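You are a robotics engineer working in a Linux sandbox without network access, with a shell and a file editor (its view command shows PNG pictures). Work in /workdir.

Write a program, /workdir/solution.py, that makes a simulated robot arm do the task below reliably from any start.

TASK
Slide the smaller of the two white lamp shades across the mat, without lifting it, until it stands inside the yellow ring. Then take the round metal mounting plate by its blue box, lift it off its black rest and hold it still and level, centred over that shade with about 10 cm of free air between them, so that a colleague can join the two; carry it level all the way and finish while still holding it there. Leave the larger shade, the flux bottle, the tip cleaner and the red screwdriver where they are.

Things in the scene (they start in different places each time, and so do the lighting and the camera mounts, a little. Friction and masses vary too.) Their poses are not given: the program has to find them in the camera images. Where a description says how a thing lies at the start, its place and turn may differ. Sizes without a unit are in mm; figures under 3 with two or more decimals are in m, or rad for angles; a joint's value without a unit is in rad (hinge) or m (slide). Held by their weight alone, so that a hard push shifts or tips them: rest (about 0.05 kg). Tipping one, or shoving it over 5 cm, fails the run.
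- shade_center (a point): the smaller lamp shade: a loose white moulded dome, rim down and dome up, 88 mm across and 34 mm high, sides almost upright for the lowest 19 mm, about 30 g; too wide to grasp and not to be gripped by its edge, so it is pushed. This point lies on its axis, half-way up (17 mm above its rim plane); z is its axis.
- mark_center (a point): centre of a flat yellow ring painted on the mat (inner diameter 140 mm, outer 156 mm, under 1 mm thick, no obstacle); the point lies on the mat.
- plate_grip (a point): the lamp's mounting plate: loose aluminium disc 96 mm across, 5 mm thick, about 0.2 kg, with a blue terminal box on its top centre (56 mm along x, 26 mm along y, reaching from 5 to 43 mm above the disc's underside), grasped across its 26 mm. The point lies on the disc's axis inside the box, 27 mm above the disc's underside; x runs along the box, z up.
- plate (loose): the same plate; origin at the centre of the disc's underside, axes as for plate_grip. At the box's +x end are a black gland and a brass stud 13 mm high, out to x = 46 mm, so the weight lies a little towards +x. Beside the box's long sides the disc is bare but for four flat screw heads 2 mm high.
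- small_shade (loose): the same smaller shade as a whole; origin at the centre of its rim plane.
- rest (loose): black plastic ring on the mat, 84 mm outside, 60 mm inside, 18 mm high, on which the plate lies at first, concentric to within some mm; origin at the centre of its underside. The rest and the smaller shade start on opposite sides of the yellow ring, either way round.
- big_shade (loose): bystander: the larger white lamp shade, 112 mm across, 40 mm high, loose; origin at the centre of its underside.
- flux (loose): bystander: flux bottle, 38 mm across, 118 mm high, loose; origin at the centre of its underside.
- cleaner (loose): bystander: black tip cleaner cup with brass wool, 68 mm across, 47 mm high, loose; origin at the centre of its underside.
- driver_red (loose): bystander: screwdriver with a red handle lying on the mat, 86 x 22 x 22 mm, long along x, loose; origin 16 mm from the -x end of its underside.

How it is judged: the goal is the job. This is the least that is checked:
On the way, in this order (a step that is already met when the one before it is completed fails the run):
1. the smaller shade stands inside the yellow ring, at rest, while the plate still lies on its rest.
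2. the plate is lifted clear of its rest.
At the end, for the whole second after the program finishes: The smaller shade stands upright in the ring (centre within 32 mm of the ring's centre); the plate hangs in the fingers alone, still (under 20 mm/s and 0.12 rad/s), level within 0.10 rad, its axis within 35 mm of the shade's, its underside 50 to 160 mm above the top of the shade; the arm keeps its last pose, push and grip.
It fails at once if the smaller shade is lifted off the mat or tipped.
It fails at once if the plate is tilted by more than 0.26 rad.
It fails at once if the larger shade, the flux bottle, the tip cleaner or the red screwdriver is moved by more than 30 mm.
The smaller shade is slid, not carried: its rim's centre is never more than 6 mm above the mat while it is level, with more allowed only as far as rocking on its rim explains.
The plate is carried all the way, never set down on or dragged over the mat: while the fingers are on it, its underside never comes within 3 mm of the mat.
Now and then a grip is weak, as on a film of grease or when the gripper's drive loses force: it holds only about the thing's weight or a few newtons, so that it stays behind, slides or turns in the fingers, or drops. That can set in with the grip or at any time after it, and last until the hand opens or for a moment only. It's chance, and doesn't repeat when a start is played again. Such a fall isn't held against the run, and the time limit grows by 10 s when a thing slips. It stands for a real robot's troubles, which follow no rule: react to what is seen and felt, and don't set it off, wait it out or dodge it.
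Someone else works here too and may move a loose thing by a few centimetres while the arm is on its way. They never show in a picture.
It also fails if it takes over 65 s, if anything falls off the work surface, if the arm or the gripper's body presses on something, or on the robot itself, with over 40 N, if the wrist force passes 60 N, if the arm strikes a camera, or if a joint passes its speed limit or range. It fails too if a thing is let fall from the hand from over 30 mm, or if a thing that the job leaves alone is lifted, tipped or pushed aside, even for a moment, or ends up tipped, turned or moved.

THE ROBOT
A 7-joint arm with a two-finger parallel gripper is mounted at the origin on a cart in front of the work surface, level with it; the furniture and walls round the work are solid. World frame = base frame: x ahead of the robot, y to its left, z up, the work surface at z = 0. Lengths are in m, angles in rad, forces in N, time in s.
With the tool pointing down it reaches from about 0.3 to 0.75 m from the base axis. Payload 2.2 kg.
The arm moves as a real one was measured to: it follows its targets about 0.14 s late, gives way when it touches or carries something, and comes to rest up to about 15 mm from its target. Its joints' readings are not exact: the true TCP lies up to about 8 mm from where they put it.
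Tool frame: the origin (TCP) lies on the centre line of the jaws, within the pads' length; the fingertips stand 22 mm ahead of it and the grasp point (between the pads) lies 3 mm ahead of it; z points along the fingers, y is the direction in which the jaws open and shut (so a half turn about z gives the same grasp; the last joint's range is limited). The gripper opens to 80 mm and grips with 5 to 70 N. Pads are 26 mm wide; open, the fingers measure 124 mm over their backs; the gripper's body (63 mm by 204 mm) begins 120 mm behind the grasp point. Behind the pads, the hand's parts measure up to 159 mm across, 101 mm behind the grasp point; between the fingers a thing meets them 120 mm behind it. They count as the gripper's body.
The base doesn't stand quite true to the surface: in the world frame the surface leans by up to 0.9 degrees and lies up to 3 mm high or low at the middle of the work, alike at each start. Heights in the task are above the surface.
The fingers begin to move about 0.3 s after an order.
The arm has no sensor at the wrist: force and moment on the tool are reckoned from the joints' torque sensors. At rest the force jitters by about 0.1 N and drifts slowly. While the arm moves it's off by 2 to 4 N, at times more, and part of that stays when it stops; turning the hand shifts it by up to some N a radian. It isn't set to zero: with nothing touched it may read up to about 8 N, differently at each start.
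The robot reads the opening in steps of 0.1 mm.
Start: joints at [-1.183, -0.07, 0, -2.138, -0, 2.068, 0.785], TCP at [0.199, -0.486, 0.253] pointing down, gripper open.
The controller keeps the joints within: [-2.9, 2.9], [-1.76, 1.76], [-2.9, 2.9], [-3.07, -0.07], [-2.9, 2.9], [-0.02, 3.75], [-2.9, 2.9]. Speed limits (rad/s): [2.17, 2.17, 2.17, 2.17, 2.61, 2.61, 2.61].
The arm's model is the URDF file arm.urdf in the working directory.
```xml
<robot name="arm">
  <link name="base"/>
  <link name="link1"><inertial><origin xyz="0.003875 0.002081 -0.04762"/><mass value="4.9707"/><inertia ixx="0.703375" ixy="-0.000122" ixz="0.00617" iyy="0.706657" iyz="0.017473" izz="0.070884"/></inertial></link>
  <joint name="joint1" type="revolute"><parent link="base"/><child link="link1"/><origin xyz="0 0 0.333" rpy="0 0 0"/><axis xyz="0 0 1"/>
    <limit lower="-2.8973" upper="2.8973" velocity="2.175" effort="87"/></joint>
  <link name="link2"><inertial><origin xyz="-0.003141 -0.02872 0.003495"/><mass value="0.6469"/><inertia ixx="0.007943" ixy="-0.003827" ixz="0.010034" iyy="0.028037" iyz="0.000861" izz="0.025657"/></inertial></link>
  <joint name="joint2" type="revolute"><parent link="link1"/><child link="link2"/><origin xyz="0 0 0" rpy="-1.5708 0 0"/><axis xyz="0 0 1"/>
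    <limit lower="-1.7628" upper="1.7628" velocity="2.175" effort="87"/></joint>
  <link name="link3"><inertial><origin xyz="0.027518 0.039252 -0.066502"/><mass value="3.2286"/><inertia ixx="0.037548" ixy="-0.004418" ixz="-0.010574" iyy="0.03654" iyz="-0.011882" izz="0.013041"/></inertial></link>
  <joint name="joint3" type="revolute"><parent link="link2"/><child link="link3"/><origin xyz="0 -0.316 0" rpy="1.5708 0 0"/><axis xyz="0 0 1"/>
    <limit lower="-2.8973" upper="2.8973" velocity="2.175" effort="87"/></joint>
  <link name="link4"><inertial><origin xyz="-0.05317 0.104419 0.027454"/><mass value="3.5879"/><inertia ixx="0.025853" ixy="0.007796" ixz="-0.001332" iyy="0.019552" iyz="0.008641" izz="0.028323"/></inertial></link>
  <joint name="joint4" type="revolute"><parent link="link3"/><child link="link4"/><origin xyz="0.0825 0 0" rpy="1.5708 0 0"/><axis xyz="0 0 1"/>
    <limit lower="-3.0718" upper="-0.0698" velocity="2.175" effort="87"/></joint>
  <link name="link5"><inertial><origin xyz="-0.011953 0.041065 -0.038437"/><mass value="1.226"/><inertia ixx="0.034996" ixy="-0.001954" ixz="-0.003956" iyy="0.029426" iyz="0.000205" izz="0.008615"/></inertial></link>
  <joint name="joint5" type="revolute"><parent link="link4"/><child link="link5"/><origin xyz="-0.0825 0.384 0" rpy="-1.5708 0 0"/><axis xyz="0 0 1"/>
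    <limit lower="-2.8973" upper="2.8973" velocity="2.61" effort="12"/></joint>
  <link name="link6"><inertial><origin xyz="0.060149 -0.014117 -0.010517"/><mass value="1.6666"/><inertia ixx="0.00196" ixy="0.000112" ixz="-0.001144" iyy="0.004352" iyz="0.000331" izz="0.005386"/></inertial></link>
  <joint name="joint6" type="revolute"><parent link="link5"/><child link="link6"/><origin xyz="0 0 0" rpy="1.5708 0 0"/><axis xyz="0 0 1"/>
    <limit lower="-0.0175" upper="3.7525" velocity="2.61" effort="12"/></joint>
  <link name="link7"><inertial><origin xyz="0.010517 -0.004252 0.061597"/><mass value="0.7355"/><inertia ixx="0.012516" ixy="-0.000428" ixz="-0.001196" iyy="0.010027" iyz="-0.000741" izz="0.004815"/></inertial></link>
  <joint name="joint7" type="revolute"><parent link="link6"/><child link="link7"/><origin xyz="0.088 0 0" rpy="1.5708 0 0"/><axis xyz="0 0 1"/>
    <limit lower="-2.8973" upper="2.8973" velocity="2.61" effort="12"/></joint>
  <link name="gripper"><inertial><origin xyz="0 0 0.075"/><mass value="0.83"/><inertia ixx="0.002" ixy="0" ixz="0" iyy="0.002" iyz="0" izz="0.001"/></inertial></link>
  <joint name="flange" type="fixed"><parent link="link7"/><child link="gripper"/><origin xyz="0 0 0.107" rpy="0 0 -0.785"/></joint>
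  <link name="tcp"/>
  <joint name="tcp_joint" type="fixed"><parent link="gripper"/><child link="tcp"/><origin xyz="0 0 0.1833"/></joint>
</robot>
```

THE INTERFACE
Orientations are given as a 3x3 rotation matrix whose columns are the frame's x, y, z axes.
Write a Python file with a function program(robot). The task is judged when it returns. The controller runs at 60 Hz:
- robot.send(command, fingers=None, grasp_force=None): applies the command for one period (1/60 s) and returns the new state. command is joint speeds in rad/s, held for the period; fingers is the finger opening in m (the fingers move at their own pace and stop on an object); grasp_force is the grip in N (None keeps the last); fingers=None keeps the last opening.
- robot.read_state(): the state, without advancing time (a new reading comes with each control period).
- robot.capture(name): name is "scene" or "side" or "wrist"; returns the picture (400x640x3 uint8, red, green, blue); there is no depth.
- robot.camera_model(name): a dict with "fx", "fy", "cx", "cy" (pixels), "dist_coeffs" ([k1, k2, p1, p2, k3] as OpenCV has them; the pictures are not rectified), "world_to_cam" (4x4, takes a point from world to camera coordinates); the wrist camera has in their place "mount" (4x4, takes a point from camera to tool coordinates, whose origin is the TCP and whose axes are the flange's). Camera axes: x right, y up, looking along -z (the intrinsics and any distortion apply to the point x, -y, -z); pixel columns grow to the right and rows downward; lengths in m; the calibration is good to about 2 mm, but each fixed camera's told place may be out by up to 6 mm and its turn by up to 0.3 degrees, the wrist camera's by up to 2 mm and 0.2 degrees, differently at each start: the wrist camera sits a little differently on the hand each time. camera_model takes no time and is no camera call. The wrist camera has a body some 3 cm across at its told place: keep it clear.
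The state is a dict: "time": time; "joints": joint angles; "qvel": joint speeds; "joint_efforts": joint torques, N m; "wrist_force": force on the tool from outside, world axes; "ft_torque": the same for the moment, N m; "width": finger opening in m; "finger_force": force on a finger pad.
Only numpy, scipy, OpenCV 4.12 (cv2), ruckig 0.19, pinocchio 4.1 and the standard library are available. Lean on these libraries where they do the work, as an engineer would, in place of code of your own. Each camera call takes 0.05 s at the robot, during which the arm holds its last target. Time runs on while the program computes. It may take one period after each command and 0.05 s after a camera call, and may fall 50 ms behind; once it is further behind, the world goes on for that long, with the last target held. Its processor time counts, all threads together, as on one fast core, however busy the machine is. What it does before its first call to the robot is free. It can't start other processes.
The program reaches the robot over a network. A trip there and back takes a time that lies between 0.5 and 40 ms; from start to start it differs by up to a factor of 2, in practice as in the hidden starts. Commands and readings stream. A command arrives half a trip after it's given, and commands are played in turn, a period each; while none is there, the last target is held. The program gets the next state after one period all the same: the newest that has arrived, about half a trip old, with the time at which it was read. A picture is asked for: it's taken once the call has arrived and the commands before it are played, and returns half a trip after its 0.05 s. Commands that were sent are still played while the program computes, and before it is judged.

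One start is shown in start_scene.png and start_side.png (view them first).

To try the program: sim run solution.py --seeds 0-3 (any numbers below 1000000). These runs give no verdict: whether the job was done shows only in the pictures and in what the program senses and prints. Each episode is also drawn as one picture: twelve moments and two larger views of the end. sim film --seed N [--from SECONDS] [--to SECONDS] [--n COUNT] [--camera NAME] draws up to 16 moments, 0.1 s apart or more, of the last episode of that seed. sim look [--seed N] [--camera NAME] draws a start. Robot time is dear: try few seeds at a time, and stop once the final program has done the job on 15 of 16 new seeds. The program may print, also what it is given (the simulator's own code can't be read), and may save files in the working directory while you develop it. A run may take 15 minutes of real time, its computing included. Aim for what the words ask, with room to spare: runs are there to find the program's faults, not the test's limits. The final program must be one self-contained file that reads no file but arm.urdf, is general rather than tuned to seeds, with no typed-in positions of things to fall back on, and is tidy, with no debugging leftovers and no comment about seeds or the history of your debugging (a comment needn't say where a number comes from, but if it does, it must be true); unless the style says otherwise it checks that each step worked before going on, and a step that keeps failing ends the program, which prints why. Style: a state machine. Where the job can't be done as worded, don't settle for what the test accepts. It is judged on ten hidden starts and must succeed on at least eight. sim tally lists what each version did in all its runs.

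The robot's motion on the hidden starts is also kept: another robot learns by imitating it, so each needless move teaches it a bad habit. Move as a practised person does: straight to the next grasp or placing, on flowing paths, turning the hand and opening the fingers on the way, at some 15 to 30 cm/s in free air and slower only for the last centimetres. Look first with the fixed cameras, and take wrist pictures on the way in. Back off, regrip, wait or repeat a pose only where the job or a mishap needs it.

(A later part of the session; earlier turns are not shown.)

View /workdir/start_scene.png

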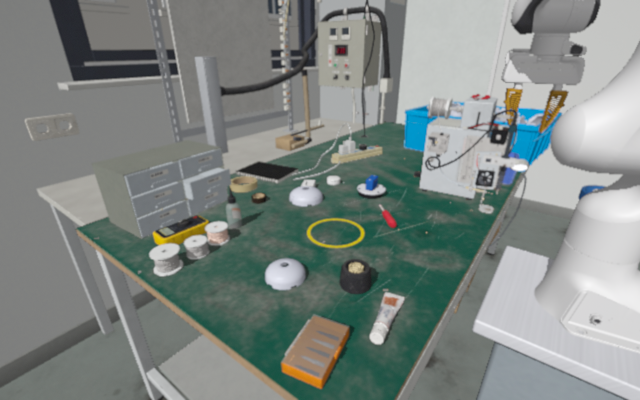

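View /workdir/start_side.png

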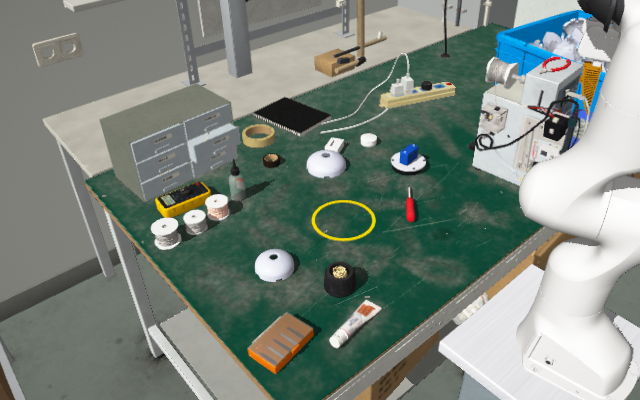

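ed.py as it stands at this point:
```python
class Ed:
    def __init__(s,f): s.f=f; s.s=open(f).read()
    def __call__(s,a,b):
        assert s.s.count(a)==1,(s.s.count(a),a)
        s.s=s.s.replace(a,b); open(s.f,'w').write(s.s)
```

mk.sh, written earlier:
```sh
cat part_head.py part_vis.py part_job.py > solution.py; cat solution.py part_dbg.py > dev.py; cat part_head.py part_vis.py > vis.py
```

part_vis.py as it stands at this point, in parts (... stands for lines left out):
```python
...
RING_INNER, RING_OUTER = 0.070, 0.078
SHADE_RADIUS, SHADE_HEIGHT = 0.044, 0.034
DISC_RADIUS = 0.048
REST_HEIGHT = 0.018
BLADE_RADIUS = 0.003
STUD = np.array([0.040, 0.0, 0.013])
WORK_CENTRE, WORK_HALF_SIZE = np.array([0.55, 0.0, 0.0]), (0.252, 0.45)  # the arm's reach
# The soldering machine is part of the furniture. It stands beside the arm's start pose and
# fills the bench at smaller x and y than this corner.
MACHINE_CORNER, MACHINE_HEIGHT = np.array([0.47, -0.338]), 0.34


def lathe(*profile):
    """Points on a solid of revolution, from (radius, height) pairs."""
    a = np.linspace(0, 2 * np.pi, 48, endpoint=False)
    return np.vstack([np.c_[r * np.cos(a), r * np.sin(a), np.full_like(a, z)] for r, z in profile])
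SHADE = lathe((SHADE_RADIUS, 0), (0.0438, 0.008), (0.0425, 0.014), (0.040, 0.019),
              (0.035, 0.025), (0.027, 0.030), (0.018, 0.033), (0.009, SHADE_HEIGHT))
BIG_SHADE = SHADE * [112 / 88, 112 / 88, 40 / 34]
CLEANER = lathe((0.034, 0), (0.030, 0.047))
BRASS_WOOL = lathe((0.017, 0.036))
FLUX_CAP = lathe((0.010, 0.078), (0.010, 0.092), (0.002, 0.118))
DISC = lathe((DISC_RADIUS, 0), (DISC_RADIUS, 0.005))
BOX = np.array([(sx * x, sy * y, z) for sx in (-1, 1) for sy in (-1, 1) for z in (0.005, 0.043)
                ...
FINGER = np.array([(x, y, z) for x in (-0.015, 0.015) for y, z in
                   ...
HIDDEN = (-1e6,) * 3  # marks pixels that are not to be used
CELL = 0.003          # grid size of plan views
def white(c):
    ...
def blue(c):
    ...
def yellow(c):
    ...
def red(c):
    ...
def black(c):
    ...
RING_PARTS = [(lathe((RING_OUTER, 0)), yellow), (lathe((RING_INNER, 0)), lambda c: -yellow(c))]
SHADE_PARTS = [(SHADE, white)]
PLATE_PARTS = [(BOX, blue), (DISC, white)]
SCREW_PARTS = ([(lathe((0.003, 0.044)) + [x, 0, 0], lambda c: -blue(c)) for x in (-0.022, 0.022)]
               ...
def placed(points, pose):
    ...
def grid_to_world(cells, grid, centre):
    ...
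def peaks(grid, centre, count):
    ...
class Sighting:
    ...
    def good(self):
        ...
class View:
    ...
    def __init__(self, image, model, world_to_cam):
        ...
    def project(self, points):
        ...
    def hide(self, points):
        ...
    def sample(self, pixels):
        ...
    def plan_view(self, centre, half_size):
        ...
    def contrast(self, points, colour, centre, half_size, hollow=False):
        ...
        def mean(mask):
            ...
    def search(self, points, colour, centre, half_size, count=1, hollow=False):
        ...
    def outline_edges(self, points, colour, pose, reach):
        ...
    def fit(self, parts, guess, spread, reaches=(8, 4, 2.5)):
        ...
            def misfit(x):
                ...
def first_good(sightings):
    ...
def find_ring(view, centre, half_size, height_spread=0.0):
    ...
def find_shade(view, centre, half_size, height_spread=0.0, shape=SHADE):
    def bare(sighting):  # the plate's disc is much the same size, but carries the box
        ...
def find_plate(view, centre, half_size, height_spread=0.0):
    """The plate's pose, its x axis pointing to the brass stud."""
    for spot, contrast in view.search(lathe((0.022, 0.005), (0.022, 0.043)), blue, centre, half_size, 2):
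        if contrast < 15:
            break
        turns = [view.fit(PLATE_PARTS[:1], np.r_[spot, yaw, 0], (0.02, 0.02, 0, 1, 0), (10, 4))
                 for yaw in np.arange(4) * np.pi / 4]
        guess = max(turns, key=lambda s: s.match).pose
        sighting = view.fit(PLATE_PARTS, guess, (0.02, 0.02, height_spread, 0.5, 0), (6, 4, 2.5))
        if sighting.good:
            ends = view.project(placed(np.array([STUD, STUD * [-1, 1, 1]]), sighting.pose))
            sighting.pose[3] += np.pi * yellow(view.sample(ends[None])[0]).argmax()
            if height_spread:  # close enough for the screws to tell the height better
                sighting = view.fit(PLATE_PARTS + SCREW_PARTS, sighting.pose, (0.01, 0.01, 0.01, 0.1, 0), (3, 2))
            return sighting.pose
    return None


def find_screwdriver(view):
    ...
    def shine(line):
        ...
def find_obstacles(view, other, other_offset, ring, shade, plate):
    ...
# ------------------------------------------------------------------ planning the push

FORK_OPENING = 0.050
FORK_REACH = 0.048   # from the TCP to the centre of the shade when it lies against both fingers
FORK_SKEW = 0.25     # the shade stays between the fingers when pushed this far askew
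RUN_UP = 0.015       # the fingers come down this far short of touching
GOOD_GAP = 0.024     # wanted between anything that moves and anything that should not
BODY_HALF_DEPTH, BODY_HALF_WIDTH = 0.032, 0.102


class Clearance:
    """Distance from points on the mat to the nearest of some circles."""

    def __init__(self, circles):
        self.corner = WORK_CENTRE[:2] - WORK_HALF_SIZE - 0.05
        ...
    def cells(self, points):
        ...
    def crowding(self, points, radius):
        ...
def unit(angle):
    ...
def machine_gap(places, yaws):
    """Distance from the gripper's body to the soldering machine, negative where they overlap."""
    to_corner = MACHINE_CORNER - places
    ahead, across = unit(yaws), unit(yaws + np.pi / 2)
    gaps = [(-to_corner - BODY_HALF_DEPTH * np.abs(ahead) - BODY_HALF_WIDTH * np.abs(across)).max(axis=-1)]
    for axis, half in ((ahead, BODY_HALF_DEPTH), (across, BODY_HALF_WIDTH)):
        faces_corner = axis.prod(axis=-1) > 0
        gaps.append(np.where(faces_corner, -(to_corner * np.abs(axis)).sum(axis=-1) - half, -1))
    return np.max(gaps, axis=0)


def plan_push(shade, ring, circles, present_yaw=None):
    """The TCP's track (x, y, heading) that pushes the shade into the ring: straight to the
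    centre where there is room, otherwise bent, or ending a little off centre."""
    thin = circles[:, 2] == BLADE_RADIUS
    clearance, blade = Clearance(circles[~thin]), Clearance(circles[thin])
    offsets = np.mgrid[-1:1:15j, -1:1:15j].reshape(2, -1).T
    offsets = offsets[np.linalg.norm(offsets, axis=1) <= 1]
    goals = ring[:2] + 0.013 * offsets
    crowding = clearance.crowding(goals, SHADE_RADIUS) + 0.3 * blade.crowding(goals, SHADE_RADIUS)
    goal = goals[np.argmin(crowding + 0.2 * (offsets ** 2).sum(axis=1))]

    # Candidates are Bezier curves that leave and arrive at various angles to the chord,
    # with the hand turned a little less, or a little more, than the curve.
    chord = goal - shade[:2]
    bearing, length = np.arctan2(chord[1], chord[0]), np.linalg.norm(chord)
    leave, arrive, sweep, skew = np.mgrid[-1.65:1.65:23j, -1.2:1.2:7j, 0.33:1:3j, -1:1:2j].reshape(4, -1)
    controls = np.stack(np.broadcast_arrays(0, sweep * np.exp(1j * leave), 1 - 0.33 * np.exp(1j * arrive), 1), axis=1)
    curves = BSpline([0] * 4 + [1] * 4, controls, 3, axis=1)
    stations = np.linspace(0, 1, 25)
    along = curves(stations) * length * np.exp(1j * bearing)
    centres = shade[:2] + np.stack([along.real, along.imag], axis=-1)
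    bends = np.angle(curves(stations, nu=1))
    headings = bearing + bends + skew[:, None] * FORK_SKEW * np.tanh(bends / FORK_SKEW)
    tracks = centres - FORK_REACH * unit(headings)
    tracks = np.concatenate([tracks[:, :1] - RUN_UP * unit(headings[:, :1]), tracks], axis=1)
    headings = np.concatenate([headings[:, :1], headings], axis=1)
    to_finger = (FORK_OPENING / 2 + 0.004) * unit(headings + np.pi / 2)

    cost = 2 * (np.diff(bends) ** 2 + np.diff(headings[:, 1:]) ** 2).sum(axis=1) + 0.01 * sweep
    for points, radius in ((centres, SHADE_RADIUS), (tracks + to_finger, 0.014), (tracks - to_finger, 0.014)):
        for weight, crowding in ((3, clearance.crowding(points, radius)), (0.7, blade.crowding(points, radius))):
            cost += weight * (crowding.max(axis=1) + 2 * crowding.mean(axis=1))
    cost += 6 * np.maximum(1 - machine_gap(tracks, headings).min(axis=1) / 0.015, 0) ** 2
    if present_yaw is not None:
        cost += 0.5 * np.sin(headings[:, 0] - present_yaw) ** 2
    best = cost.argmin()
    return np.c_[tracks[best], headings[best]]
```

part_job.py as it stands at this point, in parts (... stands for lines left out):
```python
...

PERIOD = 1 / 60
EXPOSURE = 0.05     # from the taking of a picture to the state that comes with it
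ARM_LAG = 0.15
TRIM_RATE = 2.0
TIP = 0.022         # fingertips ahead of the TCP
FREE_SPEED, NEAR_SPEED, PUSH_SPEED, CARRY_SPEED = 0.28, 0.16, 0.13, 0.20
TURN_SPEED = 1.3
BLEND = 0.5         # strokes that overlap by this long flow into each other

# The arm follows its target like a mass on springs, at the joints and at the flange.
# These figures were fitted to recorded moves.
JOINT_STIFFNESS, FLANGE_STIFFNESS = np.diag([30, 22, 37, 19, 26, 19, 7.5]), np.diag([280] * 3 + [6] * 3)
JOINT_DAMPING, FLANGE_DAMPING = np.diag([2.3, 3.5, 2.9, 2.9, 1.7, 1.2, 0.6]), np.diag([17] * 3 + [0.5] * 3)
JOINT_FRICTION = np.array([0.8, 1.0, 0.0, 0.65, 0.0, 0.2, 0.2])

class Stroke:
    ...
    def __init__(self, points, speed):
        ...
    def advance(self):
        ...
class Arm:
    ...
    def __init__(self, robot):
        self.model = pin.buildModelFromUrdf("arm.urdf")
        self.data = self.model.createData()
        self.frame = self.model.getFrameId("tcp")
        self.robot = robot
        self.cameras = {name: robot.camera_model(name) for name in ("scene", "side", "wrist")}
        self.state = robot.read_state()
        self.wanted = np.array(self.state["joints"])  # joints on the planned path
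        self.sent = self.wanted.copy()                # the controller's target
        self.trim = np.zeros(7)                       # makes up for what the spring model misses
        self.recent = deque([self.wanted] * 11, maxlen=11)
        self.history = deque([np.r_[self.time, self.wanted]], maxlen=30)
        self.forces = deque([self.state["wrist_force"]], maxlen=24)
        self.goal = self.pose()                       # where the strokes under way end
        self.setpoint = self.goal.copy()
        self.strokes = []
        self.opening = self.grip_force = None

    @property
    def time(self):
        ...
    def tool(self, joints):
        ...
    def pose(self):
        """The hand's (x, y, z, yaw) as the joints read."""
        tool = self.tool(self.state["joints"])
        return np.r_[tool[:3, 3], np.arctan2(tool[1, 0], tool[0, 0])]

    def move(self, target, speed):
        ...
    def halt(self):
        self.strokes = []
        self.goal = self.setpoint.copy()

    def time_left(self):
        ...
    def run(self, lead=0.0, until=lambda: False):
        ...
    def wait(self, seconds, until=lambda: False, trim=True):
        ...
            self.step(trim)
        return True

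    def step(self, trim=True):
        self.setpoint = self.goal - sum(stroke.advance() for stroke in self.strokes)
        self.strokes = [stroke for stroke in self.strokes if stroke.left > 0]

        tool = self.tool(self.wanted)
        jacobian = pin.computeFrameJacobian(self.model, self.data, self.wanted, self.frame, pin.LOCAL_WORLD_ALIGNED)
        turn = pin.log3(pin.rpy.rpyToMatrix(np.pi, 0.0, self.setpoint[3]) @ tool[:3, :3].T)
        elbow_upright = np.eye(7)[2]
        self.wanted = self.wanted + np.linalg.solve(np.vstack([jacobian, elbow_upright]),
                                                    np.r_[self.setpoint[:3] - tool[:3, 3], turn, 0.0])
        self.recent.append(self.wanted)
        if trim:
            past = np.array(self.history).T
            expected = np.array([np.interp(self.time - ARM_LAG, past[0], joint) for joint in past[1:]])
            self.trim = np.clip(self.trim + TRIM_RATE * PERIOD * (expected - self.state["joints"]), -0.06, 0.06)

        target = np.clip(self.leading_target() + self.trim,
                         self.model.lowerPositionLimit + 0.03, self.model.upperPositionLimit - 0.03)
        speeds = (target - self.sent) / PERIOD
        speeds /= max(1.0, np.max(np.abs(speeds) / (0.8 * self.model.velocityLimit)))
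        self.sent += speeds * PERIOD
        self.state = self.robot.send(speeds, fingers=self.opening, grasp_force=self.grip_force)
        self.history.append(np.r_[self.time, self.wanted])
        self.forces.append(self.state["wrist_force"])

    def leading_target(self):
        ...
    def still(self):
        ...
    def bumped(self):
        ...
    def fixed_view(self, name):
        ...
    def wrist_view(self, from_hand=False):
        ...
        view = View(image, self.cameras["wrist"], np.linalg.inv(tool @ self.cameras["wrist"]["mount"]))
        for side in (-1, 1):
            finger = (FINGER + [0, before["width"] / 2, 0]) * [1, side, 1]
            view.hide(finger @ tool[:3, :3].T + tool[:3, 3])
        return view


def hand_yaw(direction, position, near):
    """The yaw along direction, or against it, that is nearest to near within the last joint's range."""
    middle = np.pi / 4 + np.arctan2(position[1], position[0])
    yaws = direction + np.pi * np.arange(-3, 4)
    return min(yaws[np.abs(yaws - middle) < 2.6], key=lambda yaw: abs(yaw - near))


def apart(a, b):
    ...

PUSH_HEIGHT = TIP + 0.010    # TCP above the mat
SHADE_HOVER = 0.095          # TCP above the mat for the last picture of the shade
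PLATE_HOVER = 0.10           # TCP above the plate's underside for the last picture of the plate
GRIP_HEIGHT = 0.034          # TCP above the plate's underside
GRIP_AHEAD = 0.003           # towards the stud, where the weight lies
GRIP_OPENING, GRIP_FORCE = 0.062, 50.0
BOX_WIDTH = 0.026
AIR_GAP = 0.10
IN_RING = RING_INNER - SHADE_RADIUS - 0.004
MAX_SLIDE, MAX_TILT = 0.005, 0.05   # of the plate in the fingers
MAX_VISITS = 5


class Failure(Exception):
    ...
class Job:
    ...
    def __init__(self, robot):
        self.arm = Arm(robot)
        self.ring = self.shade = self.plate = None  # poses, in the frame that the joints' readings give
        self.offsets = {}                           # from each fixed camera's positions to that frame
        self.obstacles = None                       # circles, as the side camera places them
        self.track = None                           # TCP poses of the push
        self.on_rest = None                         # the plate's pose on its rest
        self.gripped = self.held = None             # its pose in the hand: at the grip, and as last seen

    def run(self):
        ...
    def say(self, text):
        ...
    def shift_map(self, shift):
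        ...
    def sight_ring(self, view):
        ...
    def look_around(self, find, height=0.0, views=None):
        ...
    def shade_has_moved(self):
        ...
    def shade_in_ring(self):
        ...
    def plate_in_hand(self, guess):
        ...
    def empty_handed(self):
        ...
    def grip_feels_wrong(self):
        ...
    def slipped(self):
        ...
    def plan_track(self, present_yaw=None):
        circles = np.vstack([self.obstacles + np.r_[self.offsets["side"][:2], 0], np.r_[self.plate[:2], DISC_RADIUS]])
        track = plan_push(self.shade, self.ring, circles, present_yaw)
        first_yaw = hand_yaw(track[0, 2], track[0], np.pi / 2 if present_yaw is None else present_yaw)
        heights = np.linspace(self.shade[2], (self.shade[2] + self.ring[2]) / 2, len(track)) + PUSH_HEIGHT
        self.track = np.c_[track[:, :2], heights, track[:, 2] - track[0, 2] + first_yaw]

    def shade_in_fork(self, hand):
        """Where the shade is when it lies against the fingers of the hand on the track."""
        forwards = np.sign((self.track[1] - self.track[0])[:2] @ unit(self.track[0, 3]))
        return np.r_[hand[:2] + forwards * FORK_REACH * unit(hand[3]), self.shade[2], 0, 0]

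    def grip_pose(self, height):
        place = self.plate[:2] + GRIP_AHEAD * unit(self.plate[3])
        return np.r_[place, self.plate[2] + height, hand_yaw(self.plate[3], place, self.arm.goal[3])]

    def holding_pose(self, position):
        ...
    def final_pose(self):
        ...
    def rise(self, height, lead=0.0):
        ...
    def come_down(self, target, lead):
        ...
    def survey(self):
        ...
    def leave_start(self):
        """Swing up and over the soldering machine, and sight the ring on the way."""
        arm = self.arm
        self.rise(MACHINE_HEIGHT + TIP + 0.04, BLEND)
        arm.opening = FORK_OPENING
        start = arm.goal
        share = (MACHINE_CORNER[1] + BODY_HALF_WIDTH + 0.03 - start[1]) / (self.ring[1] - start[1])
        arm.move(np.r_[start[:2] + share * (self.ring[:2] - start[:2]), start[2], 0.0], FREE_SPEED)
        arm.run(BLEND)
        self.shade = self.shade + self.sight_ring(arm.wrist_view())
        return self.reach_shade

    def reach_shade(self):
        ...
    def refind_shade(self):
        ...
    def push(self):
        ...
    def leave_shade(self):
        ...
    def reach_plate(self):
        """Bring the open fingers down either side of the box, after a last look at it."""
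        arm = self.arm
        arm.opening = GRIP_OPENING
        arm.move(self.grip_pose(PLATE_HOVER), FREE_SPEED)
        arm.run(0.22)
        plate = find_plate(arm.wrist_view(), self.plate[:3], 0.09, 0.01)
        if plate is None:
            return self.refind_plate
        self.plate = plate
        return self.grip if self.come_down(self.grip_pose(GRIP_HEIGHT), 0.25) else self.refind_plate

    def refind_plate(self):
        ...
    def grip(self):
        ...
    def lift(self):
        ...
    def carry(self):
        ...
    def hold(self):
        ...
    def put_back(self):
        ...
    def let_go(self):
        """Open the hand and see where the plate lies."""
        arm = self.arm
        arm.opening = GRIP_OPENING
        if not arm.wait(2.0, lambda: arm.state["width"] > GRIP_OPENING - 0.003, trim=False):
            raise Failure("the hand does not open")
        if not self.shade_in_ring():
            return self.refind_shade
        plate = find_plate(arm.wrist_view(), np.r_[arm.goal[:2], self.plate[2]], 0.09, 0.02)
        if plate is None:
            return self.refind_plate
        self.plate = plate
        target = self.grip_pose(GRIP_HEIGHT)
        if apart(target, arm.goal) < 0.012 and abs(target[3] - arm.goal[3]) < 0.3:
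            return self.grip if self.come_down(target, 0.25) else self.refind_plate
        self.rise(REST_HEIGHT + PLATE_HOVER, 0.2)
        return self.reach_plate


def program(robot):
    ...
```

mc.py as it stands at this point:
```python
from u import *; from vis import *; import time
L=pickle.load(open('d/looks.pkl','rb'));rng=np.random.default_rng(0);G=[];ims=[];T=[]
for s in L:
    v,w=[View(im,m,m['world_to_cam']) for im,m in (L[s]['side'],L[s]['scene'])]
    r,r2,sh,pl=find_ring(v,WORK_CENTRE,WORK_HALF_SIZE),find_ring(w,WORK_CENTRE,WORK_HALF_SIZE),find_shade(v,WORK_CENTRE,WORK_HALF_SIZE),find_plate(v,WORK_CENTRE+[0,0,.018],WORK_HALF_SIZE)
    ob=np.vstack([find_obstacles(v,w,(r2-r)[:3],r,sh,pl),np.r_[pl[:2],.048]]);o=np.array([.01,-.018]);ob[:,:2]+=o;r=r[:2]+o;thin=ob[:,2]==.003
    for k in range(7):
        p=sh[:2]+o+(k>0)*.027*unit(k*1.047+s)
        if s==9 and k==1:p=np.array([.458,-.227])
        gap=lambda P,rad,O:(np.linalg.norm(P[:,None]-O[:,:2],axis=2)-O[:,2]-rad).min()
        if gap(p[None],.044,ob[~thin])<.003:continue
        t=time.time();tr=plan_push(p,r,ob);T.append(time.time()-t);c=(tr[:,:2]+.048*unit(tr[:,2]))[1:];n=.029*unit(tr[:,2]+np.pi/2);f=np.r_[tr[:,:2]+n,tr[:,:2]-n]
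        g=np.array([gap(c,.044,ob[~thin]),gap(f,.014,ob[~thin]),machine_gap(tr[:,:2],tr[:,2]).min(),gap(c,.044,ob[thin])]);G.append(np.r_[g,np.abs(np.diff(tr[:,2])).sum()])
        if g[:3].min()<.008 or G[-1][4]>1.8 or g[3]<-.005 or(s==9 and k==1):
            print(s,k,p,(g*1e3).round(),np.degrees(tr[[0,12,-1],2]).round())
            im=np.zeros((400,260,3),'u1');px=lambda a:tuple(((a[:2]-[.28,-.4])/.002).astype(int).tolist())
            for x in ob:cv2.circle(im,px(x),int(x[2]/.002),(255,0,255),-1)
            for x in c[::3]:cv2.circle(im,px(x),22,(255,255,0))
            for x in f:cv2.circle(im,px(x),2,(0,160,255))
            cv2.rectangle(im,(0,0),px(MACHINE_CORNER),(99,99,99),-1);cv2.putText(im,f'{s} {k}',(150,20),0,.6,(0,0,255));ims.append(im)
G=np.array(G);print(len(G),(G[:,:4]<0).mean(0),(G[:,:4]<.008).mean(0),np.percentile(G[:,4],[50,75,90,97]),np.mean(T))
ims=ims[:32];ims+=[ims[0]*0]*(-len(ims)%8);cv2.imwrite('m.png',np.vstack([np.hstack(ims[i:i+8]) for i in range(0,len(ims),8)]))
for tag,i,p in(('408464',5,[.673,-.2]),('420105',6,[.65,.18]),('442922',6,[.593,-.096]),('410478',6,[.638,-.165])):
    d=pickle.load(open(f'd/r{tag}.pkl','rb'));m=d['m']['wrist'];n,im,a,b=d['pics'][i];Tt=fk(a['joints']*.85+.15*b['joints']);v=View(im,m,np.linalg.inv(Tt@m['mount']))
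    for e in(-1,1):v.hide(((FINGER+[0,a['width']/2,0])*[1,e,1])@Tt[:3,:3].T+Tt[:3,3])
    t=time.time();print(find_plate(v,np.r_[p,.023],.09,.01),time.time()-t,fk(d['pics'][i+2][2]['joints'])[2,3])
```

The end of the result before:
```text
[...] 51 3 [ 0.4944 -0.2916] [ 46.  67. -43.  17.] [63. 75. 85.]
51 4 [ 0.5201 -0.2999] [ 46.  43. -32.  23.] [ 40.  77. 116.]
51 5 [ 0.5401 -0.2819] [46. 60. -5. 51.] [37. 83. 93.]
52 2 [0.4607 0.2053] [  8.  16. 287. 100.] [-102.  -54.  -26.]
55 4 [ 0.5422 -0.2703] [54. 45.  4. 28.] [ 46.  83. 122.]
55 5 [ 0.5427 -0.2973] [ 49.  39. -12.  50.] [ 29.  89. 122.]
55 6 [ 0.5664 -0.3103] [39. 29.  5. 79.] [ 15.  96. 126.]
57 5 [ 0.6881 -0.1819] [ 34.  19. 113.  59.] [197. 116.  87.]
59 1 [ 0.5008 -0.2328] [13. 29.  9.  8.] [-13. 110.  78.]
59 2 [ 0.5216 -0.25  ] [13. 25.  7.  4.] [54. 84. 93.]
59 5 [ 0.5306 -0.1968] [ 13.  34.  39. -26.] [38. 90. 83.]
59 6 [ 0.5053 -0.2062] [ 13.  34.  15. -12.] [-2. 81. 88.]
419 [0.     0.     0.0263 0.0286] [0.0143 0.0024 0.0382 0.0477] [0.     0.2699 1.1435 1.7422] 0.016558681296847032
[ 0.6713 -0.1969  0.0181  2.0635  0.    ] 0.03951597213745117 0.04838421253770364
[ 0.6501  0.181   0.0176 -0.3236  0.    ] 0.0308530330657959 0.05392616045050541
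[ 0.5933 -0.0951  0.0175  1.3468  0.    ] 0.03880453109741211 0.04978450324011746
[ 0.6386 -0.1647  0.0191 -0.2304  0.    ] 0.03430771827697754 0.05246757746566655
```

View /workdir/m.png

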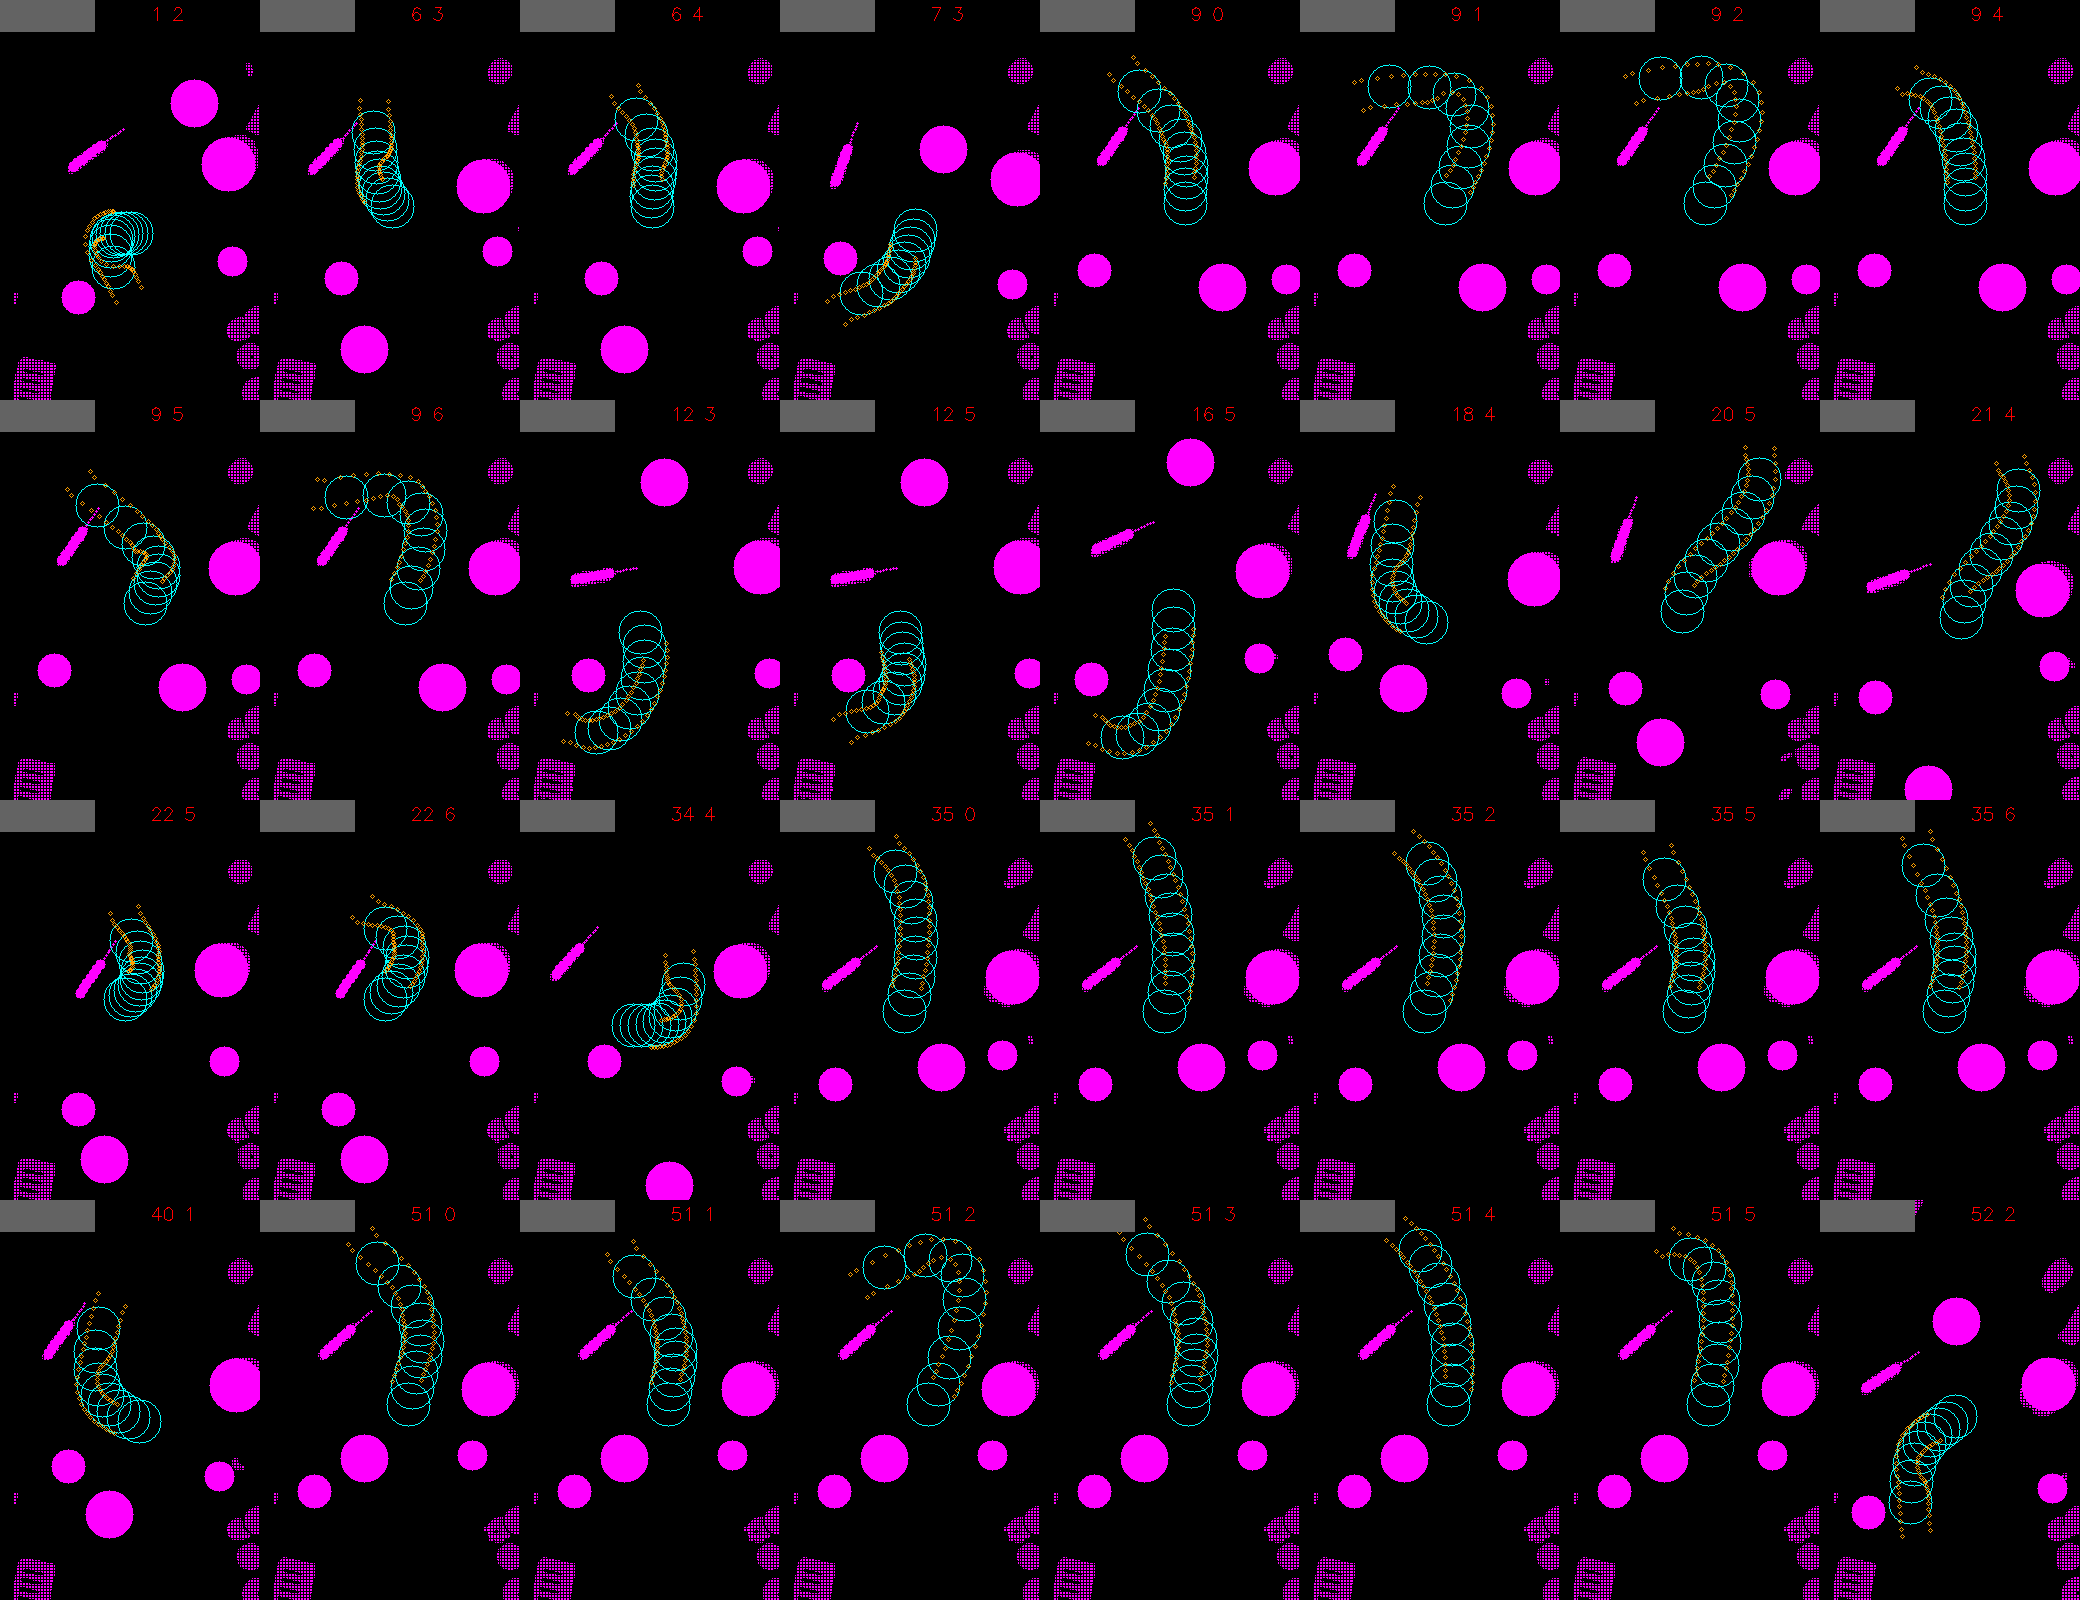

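```bash
cd /workdir; python3 - <<'E'
from ed import Ed
rep=Ed('part_vis.py')
rep('''than this corner.
MACHINE_CORNER, MACHINE_HEIGHT = np.array([0.47, -0.338]), 0.34''','''than the corners of its wire feeder and of its housing.
MACHINE_CORNERS, MACHINE_HEIGHT = np.array([[0.455, -0.335], [0.475, -0.370]]), 0.34''')
s=rep.s
rep(s[s.index("    to_corner = "):s.index("def plan_push")],'''    ahead, across = unit(yaws), unit(yaws + np.pi / 2)
    extent = BODY_HALF_DEPTH * np.abs(ahead) + BODY_HALF_WIDTH * np.abs(across)
    broadside = ahead[..., 0] * ahead[..., 1] > 0  # which of the body's faces is turned to the corners
    normal = np.abs(np.where(broadside[..., None], ahead, across))
    half = np.where(broadside, BODY_HALF_DEPTH, BODY_HALF_WIDTH)
    return np.min([np.maximum((places - corner - extent).max(axis=-1), ((places - corner) * normal).sum(axis=-1) - half)
                   for corner in MACHINE_CORNERS], axis=0)


''')
rep('''    cost += 6 * np.maximum(1 - machine_gap(tracks, headings).min(axis=1) / 0.015, 0) ** 2
''','''    leaning_body = tracks + BODY_ABOVE_TIPS * np.sin(LEAN) * unit(headings)
    cost += 6 * np.maximum(1 - machine_gap(leaning_body, headings).min(axis=1) / GOOD_GAP, 0) ** 2
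''')
rep('''BODY_HALF_DEPTH, BODY_HALF_WIDTH = 0.032, 0.102
''','''LEAN = 0.3           # beside the machine the hand leans over the shade to keep its body clear
BODY_HALF_DEPTH, BODY_HALF_WIDTH, BODY_ABOVE_TIPS = 0.032, 0.102, 0.135
''')
rep("0.01 * sweep","0.4 * sweep")
rep("(0.7, blade","(1, blade")
rep('''            ends = view.project(placed(np.array([STUD, STUD * [-1, 1, 1]]), sighting.pose))
            sighting.pose[3] += np.pi * yellow(view.sample(ends[None])[0]).argmax()
''','''            ends = placed(np.array([STUD, STUD * [-1, 1, 1]]), sighting.pose)
            brass = yellow(view.sample(view.project(ends)[None])[0])[0]
            brass[np.linalg.norm(ends - view.eye, axis=1).argmax()] += 30  # the box may hide the far end
            sighting.pose[3] += np.pi * brass.argmax()
''')
rep=Ed('part_job.py')
rep("MACHINE_CORNER[1]","MACHINE_CORNERS[0, 1]")
rep('''        self.strokes = []
        self.opening =''','''        self.strokes = []
        self.lean = 0.0                               # about the fingertips, towards the tool's x
        self.leans = deque([0.0] * 45, maxlen=45)     # its recent values, to ease it in and out
        self.opening =''')
rep("return np.r_[tool[:3, 3], np.arctan2","return np.r_[tool[:3, 3] + TIP * (tool[:3, 2] + UP), np.arctan2")
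rep('''"""The hand's (x, y, z, yaw) as the joints read."""''','''"""The hand's (x, y, z, yaw) as the joints read, with any lean taken out."""''')
rep("TURN_SPEED = 1.3\n","TURN_SPEED = 1.3\nUP = np.array([0.0, 0.0, 1.0])\n")
rep('''
        tool = self.tool(self.wanted)
''','''        self.leans.append(self.lean)
        lean = np.average(self.leans, weights=np.hanning(len(self.leans)))
        rotation = pin.rpy.rpyToMatrix(np.pi, lean, self.setpoint[3])
        position = self.setpoint[:3] - TIP * (rotation[:, 2] + UP)

        tool = self.tool(self.wanted)
''')
rep("pin.log3(pin.rpy.rpyToMatrix(np.pi, 0.0, self.setpoint[3]) @","pin.log3(rotation @")
rep("np.r_[self.setpoint[:3] - tool[:3, 3], turn","np.r_[position - tool[:3, 3], turn")
s=rep.s
rep(s[s.index("def hand_yaw"):s.index("def apart")],'''def hand_yaws(directions, places, near):
    """Yaws along the directions, or all against them: within the last joint's range at
    their places, and then starting as close as may be to near."""
    mid_range = np.pi / 4 + np.arctan2(places[:, 1], places[:, 0])
    return min((directions + np.pi * turns for turns in range(-3, 4)),
               key=lambda yaws: (max(np.abs(yaws - mid_range).max(), 2.6), abs(yaws[0] - near)))


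''')
rep("first_yaw = hand_yaw(track[0, 2], track[0], np.pi","yaws = hand_yaws(track[:, 2], track, np.pi")
rep('''        self.track = np.c_[track[:, :2], heights, track[:, 2] - track[0, 2] + first_yaw]
''','''        self.forwards = np.cos(yaws[0] - track[0, 2])
        cramped = machine_gap(track[:, :2], track[:, 2]).min() < GOOD_GAP
        self.arm.lean = self.forwards * LEAN if cramped else 0.0
        self.track = np.c_[track[:, :2], heights + PAD_HALF_WIDTH * abs(np.sin(self.arm.lean)), yaws]
''')
rep('''        forwards = np.sign((self.track[1] - self.track[0])[:2] @ unit(self.track[0, 3]))
        return np.r_[hand[:2] + forwards''','''        return np.r_[hand[:2] + self.forwards''')
rep('''of the push
''','''of the push
        self.forwards = None                        # 1 if it runs along the tool's x, -1 if against
''')
rep("BOX_WIDTH = 0.026\n","BOX_WIDTH, PAD_HALF_WIDTH = 0.026, 0.013\n")
rep('''        return np.r_[place, self.plate[2] + height, hand_yaw(self.plate[3], place, self.arm.goal[3])]''','''        yaw, _ = hand_yaws(np.full(2, self.plate[3]), np.array([place, self.ring[:2]]), self.arm.goal[3])
        return np.r_[place, self.plate[2] + height, yaw]''')
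rep('''        arm.opening = GRIP_OPENING
        arm.move(''','''        arm.opening, arm.lean = GRIP_OPENING, 0.0
        arm.move(''')
E
sh mk.sh; sed -i 's/machine_gap(tr\[:,:2\],/machine_gap(tr[:,:2]+.04*unit(tr[:,2]),/; s/px(MACHINE_CORNER)/px(MACHINE_CORNERS[0])/' mc.py; python3 mc.py | tail -36; for s in 9 51 59; do sim run dev.py --seeds $s | grep -v ' hand \['; done; sim tally | tail -2
```

```text
1 2 [0.5073 0.1349] [ 14.  10. 304. 144.] [-111.  -60.   -2.]
6 3 [ 0.5069 -0.1344] [ 18.  24. 142.  -9.] [92. 82. 40.]
6 4 [ 0.5133 -0.1606] [ 35.  51. 125.  -7.] [60. 80. 90.]
7 3 [0.4432 0.1878] [  4.  21. 324. 173.] [-29. -49. -59.]
9 0 [ 0.4786 -0.2163] [ 31.  50.  25. -13.] [30. 70. 77.]
9 1 [ 0.458 -0.227] [ 29.  44.  22. -17.] [44. 66. 96.]
9 4 [ 0.5005 -0.2006] [ 29.  41.  58. -17.] [34. 71. 81.]
9 5 [ 0.4759 -0.1895] [  6.  21.  61. -40.] [44. 66. 96.]
9 6 [ 0.454  -0.2052] [ 14.  20.  15. -17.] [-10.  64.  71.]
12 3 [0.4334 0.2643] [ 27.  23. 340.  82.] [   9.  -63. -126.]
12 5 [0.455  0.2229] [  5.  26. 354.  82.] [-38. -68. -77.]
16 5 [0.4446 0.2752] [ 32.  19. 343. 129.] [  15.  -76. -104.]
18 4 [ 0.4705 -0.1568] [ 5. 15. 89. 10.] [112.  76.  13.]
20 5 [ 0.6786 -0.2413] [  8.   6. 104. 128.] [ 91. 138.  84.]
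21 4 [ 0.6779 -0.2195] [ 23.  19. 115.  45.] [ 75. 134.  78.]
22 5 [ 0.5439 -0.1188] [ 25.  34. 179. -14.] [ 68.  96. 128.]
22 6 [ 0.5306 -0.1422] [ 27.  28. 118. -15.] [ 35.  91. 121.]
34 4 [ 0.6062 -0.0303] [ 16.  19. 265. 146.] [ 84. 149. 201.]
40 1 [ 0.4777 -0.1429] [ 5. 14. 99.  5.] [115.  63.   6.]
51 3 [ 0.4944 -0.2916] [44. 49.  4. 24.] [ 46.  75. 106.]
52 2 [0.4607 0.2053] [  8.  16. 270. 100.] [-102.  -54.  -26.]
57 5 [ 0.6881 -0.1819] [ 34.  19. 129.  59.] [197. 116.  87.]
59 5 [ 0.5306 -0.1968] [ 13.  26.  47. -26.] [ 12.  83. 115.]
59 6 [ 0.5053 -0.2062] [ 13.  34.  29. -12.] [-2. 81. 88.]
419 [0.    0.    0.    0.031] [0.0143 0.0024 0.0024 0.043 ] [0.     0.2612 1.1235 1.4994] 0.017671963480036697
[ 0.6718 -0.1979  0.0162  5.203   0.    ] 0.03820466995239258 0.04838421253770364
[ 0.6501  0.181   0.0176 -0.3236  0.    ] 0.03125 0.05392616045050541
[ 0.5933 -0.0951  0.0175  1.3468  0.    ] 0.04108548164367676 0.04978450324011746
[ 0.6386 -0.1647  0.0191 -0.2304  0.    ] 0.03343367576599121 0.05246757746566655
seed 9: ran (15.74 s, 0.17 s of it while the program computed)
  peaks (forces smoothed over 0.04 s; joint_speed as a share of its limit): {'wrist_N': 3.43, 'joint_speed': 0.71}; upsets: ['small_shade was moved 22 mm at 3.3 s']
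  printed:
      0.0 s  survey
             1 find_shade [ 0.4726 -0.193   0.      0.      0.    ] 
             1 find_plate [0.6392 0.1977 0.018  5.9316 0.    ] 
      0.1 s  leave_start
             2 find_ring [ 0.5708  0.0033 -0.0006  0.      0.    ] [  6.7 -27.1  -0.6]
      2.2 s  reach_shade
             3 find_shade [ 0.4588 -0.2294  0.0014  0.      0.    ] [-20.6  -9.2   2. ]
             3 find_ring None 
      4.7 s  push
             4 find_shade [ 0.4878 -0.2181  0.0029  0.      0.    ] [ 1.  -1.6  1.5]
             4 find_ring None 
      7.9 s  leave_shade
             5 find_ring [0.5736 0.0117 0.0044 0.     0.    ] [2.8 8.4 5.1]
             5 find_shade [ 0.5747 -0.0021  0.0036  0.      0.    ] [ 3.9 -5.4  2.2]
      8.6 s  the shade is 14 mm from the ring's centre
      8.6 s  reach_plate
             6 find_plate [ 0.6501  0.181   0.0176 -0.3221  0.    ] [ 1.5  2.  -4.8]
     10.6 s  grip
             7 find_shade [0.5652 0.0174 0.     0.     0.    ] [-0.   0.8  0. ]
     11.4 s  lift
     12.2 s  carry
     13.8 s  hold
             13 find_shade [0.5652 0.017  0.     0.     0.    ] [-0.   0.4  0. ]
     14.4 s  done: the plate hangs 99 mm above the shade, 1 mm off its axis, tilted 0.006 rad
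    tag 420105
seed 9 drawn, picture: /workdir/pics/film_10_9.png
1 run
seed 51: ran (14.72 s, 0.12 s of it while the program computed)
  peaks (forces smoothed over 0.04 s; joint_speed as a share of its limit): {'wrist_N': 3.26, 'joint_speed': 0.64}
  printed:
      0.0 s  survey
             1 find_shade [ 0.5099 -0.2654  0.      0.      0.    ] 
             1 find_plate [ 0.4829  0.1286  0.018  -0.8663  0.    ] 
      0.1 s  leave_start
             2 find_ring [ 0.5784  0.0053 -0.0015  0.      0.    ] [  6.7 -15.   -1.5]
      2.2 s  reach_shade
             3 find_shade [ 0.5138 -0.2758 -0.0001  0.      0.    ] [-2.8  4.6  1.4]
             3 find_ring None 
      4.5 s  push
             4 find_shade [ 0.5332 -0.2495  0.0006  0.      0.    ] [-0.5  1.5  0.7]
             4 find_ring None 
      7.5 s  leave_shade
             5 find_ring [0.578  0.0129 0.0028 0.     0.    ] [2.4 3.  3. ]
             5 find_shade [0.5761 0.0069 0.0021 0.     0.    ] [ 0.5 -3.   2.2]
      8.1 s  the shade is 6 mm from the ring's centre
      8.1 s  reach_plate
             6 find_plate [0.4867 0.1243 0.0173 5.3583 0.    ] [-2.6  3.1 -3.5]
      9.9 s  grip
             7 find_shade None 
     10.7 s  lift
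     11.5 s  carry
     12.8 s  hold
             13 find_shade [0.5699 0.0147 0.     0.     0.    ] [0.2 0.4 0. ]
     13.4 s  done: the plate hangs 101 mm above the shade, 2 mm off its axis, tilted 0.001 rad
    tag 419387
seed 51 drawn, picture: /workdir/pics/film_11_51.png
1 run
seed 59: ran (51.83 s, 0.25 s of it while the program computed)
  peaks (forces smoothed over 0.04 s; joint_speed as a share of its limit): {'wrist_N': 2.92, 'joint_speed': 0.7}; upsets: ['small_shade was moved 15 mm at 3.3 s']
  printed:
      0.0 s  survey
             1 find_shade [ 0.5264 -0.2227  0.      0.      0.    ] 
             1 find_plate [0.4672 0.1094 0.018  5.2549 0.    ] 
      0.1 s  leave_start
             2 find_ring [ 0.5486  0.0553 -0.0019  0.      0.    ] [-0.4 -5.7 -1.9]
      2.1 s  reach_shade
             3 find_shade [ 0.5231 -0.2404  0.001   0.      0.    ] [ -2.9 -12.1   2.8]
             3 find_ring None 
      4.4 s  push
             4 find_shade [ 0.554  -0.2298  0.0017  0.      0.    ] [0.1 1.4 0.7]
             4 find_ring None 
      7.7 s  leave_shade
             5 find_ring None 
             5 find_shade [0.5547 0.0336 0.0029 0.     0.    ] [-2.1 -4.1  1.9]
      8.4 s  the shade is 13 mm from the ring's centre
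      8.4 s  reach_plate
             6 find_plate [0.4666 0.1098 0.019  5.2213 0.    ] [ 2.7 18.2  0. ]
     10.0 s  grip
             7 find_shade None 
     10.8 s  lift
     11.6 s  carry
     12.8 s  hold
             13 find_shade [0.5537 0.0346 0.     0.     0.    ] [ -4.2 -16.8   0. ]
     13.1 s  the shade has been moved
     13.1 s  put_back
     15.0 s  let_go
     15.8 s  refind_shade
             15 find_shade [0.5562 0.0319 0.0037 0.     0.    ] [ 5.7 15.1  2.7]
     16.9 s  reach_plate
             16 find_plate [0.4684 0.1087 0.0165 5.2235 0.    ] [ 1.7 -1.1 -2.5]
     18.4 s  grip
             17 find_shade None 
     19.2 s  lift
     20.0 s  carry
     21.2 s  hold
             23 find_shade [0.5537 0.0346 0.     0.     0.    ] [ -5.7 -15.1   0. ]
     21.5 s  the shade has been moved
     21.5 s  put_back
     23.5 s  let_go
     24.2 s  refind_shade
             25 find_shade [0.5561 0.032  0.0039 0.     0.    ] [ 5.6 15.2  3. ]
     25.3 s  reach_plate
             26 find_plate [0.4698 0.1076 0.0164 5.2284 0.    ] [ 1.5 -1.1 -0.1]
     26.8 s  grip
             27 find_shade None 
     27.6 s  lift
     28.4 s  carry
     29.5 s  hold
             33 find_shade [0.5537 0.0346 0.     0.     0.    ] [ -5.6 -15.2   0. ]
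     29.9 s  the shade has been moved
     29.9 s  put_back
     31.8 s  let_go
     32.5 s  refind_shade
             35 find_shade [0.5559 0.0321 0.0035 0.     0.    ] [ 5.4 15.3  2.6]
     33.7 s  reach_plate
             36 find_plate [0.4712 0.1061 0.0175 5.2341 0.    ] [ 1.4 -1.5  1.1]
     35.1 s  grip
             37 find_shade None 
     35.9 s  lift
     36.7 s  carry
     37.9 s  hold
             43 find_shade [0.5537 0.0346 0.     0.     0.    ] [ -5.4 -15.3   0. ]
     38.2 s  the shade has been moved
     38.2 s  put_back
     40.1 s  let_go
     40.9 s  refind_shade
             45 find_shade [0.5561 0.032  0.0038 0.     0.    ] [ 5.7 15.2  2.8]
     42.0 s  reach_plate
             46 find_plate [0.473  0.1041 0.0164 5.2387 0.    ] [ 1.8 -2.  -1.2]
     43.5 s  grip
             47 find_shade None 
     44.3 s  lift
     45.1 s  carry
     46.2 s  hold
             53 find_shade [0.5537 0.0346 0.     0.     0.    ] [ -5.7 -15.2   0. ]
     46.6 s  the shade has been moved
     46.6 s  put_back
     48.5 s  let_go
     49.2 s  refind_shade
             55 find_shade [0.5561 0.0318 0.0037 0.     0.    ] [ 5.7 15.1  2.7]
    Stopped: reach_plate was tried 5 times without getting the job done
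    tag 406912
seed 59 drawn, picture: /workdir/pics/film_12_59.png
1 run
version 5, dev.py: 3 runs, on seeds 9,51,59; peak wrist force 3 N, highest fall 0 mm, largest shift of a thing to be left alone 0 mm
The program as it stands hasn't run.
```

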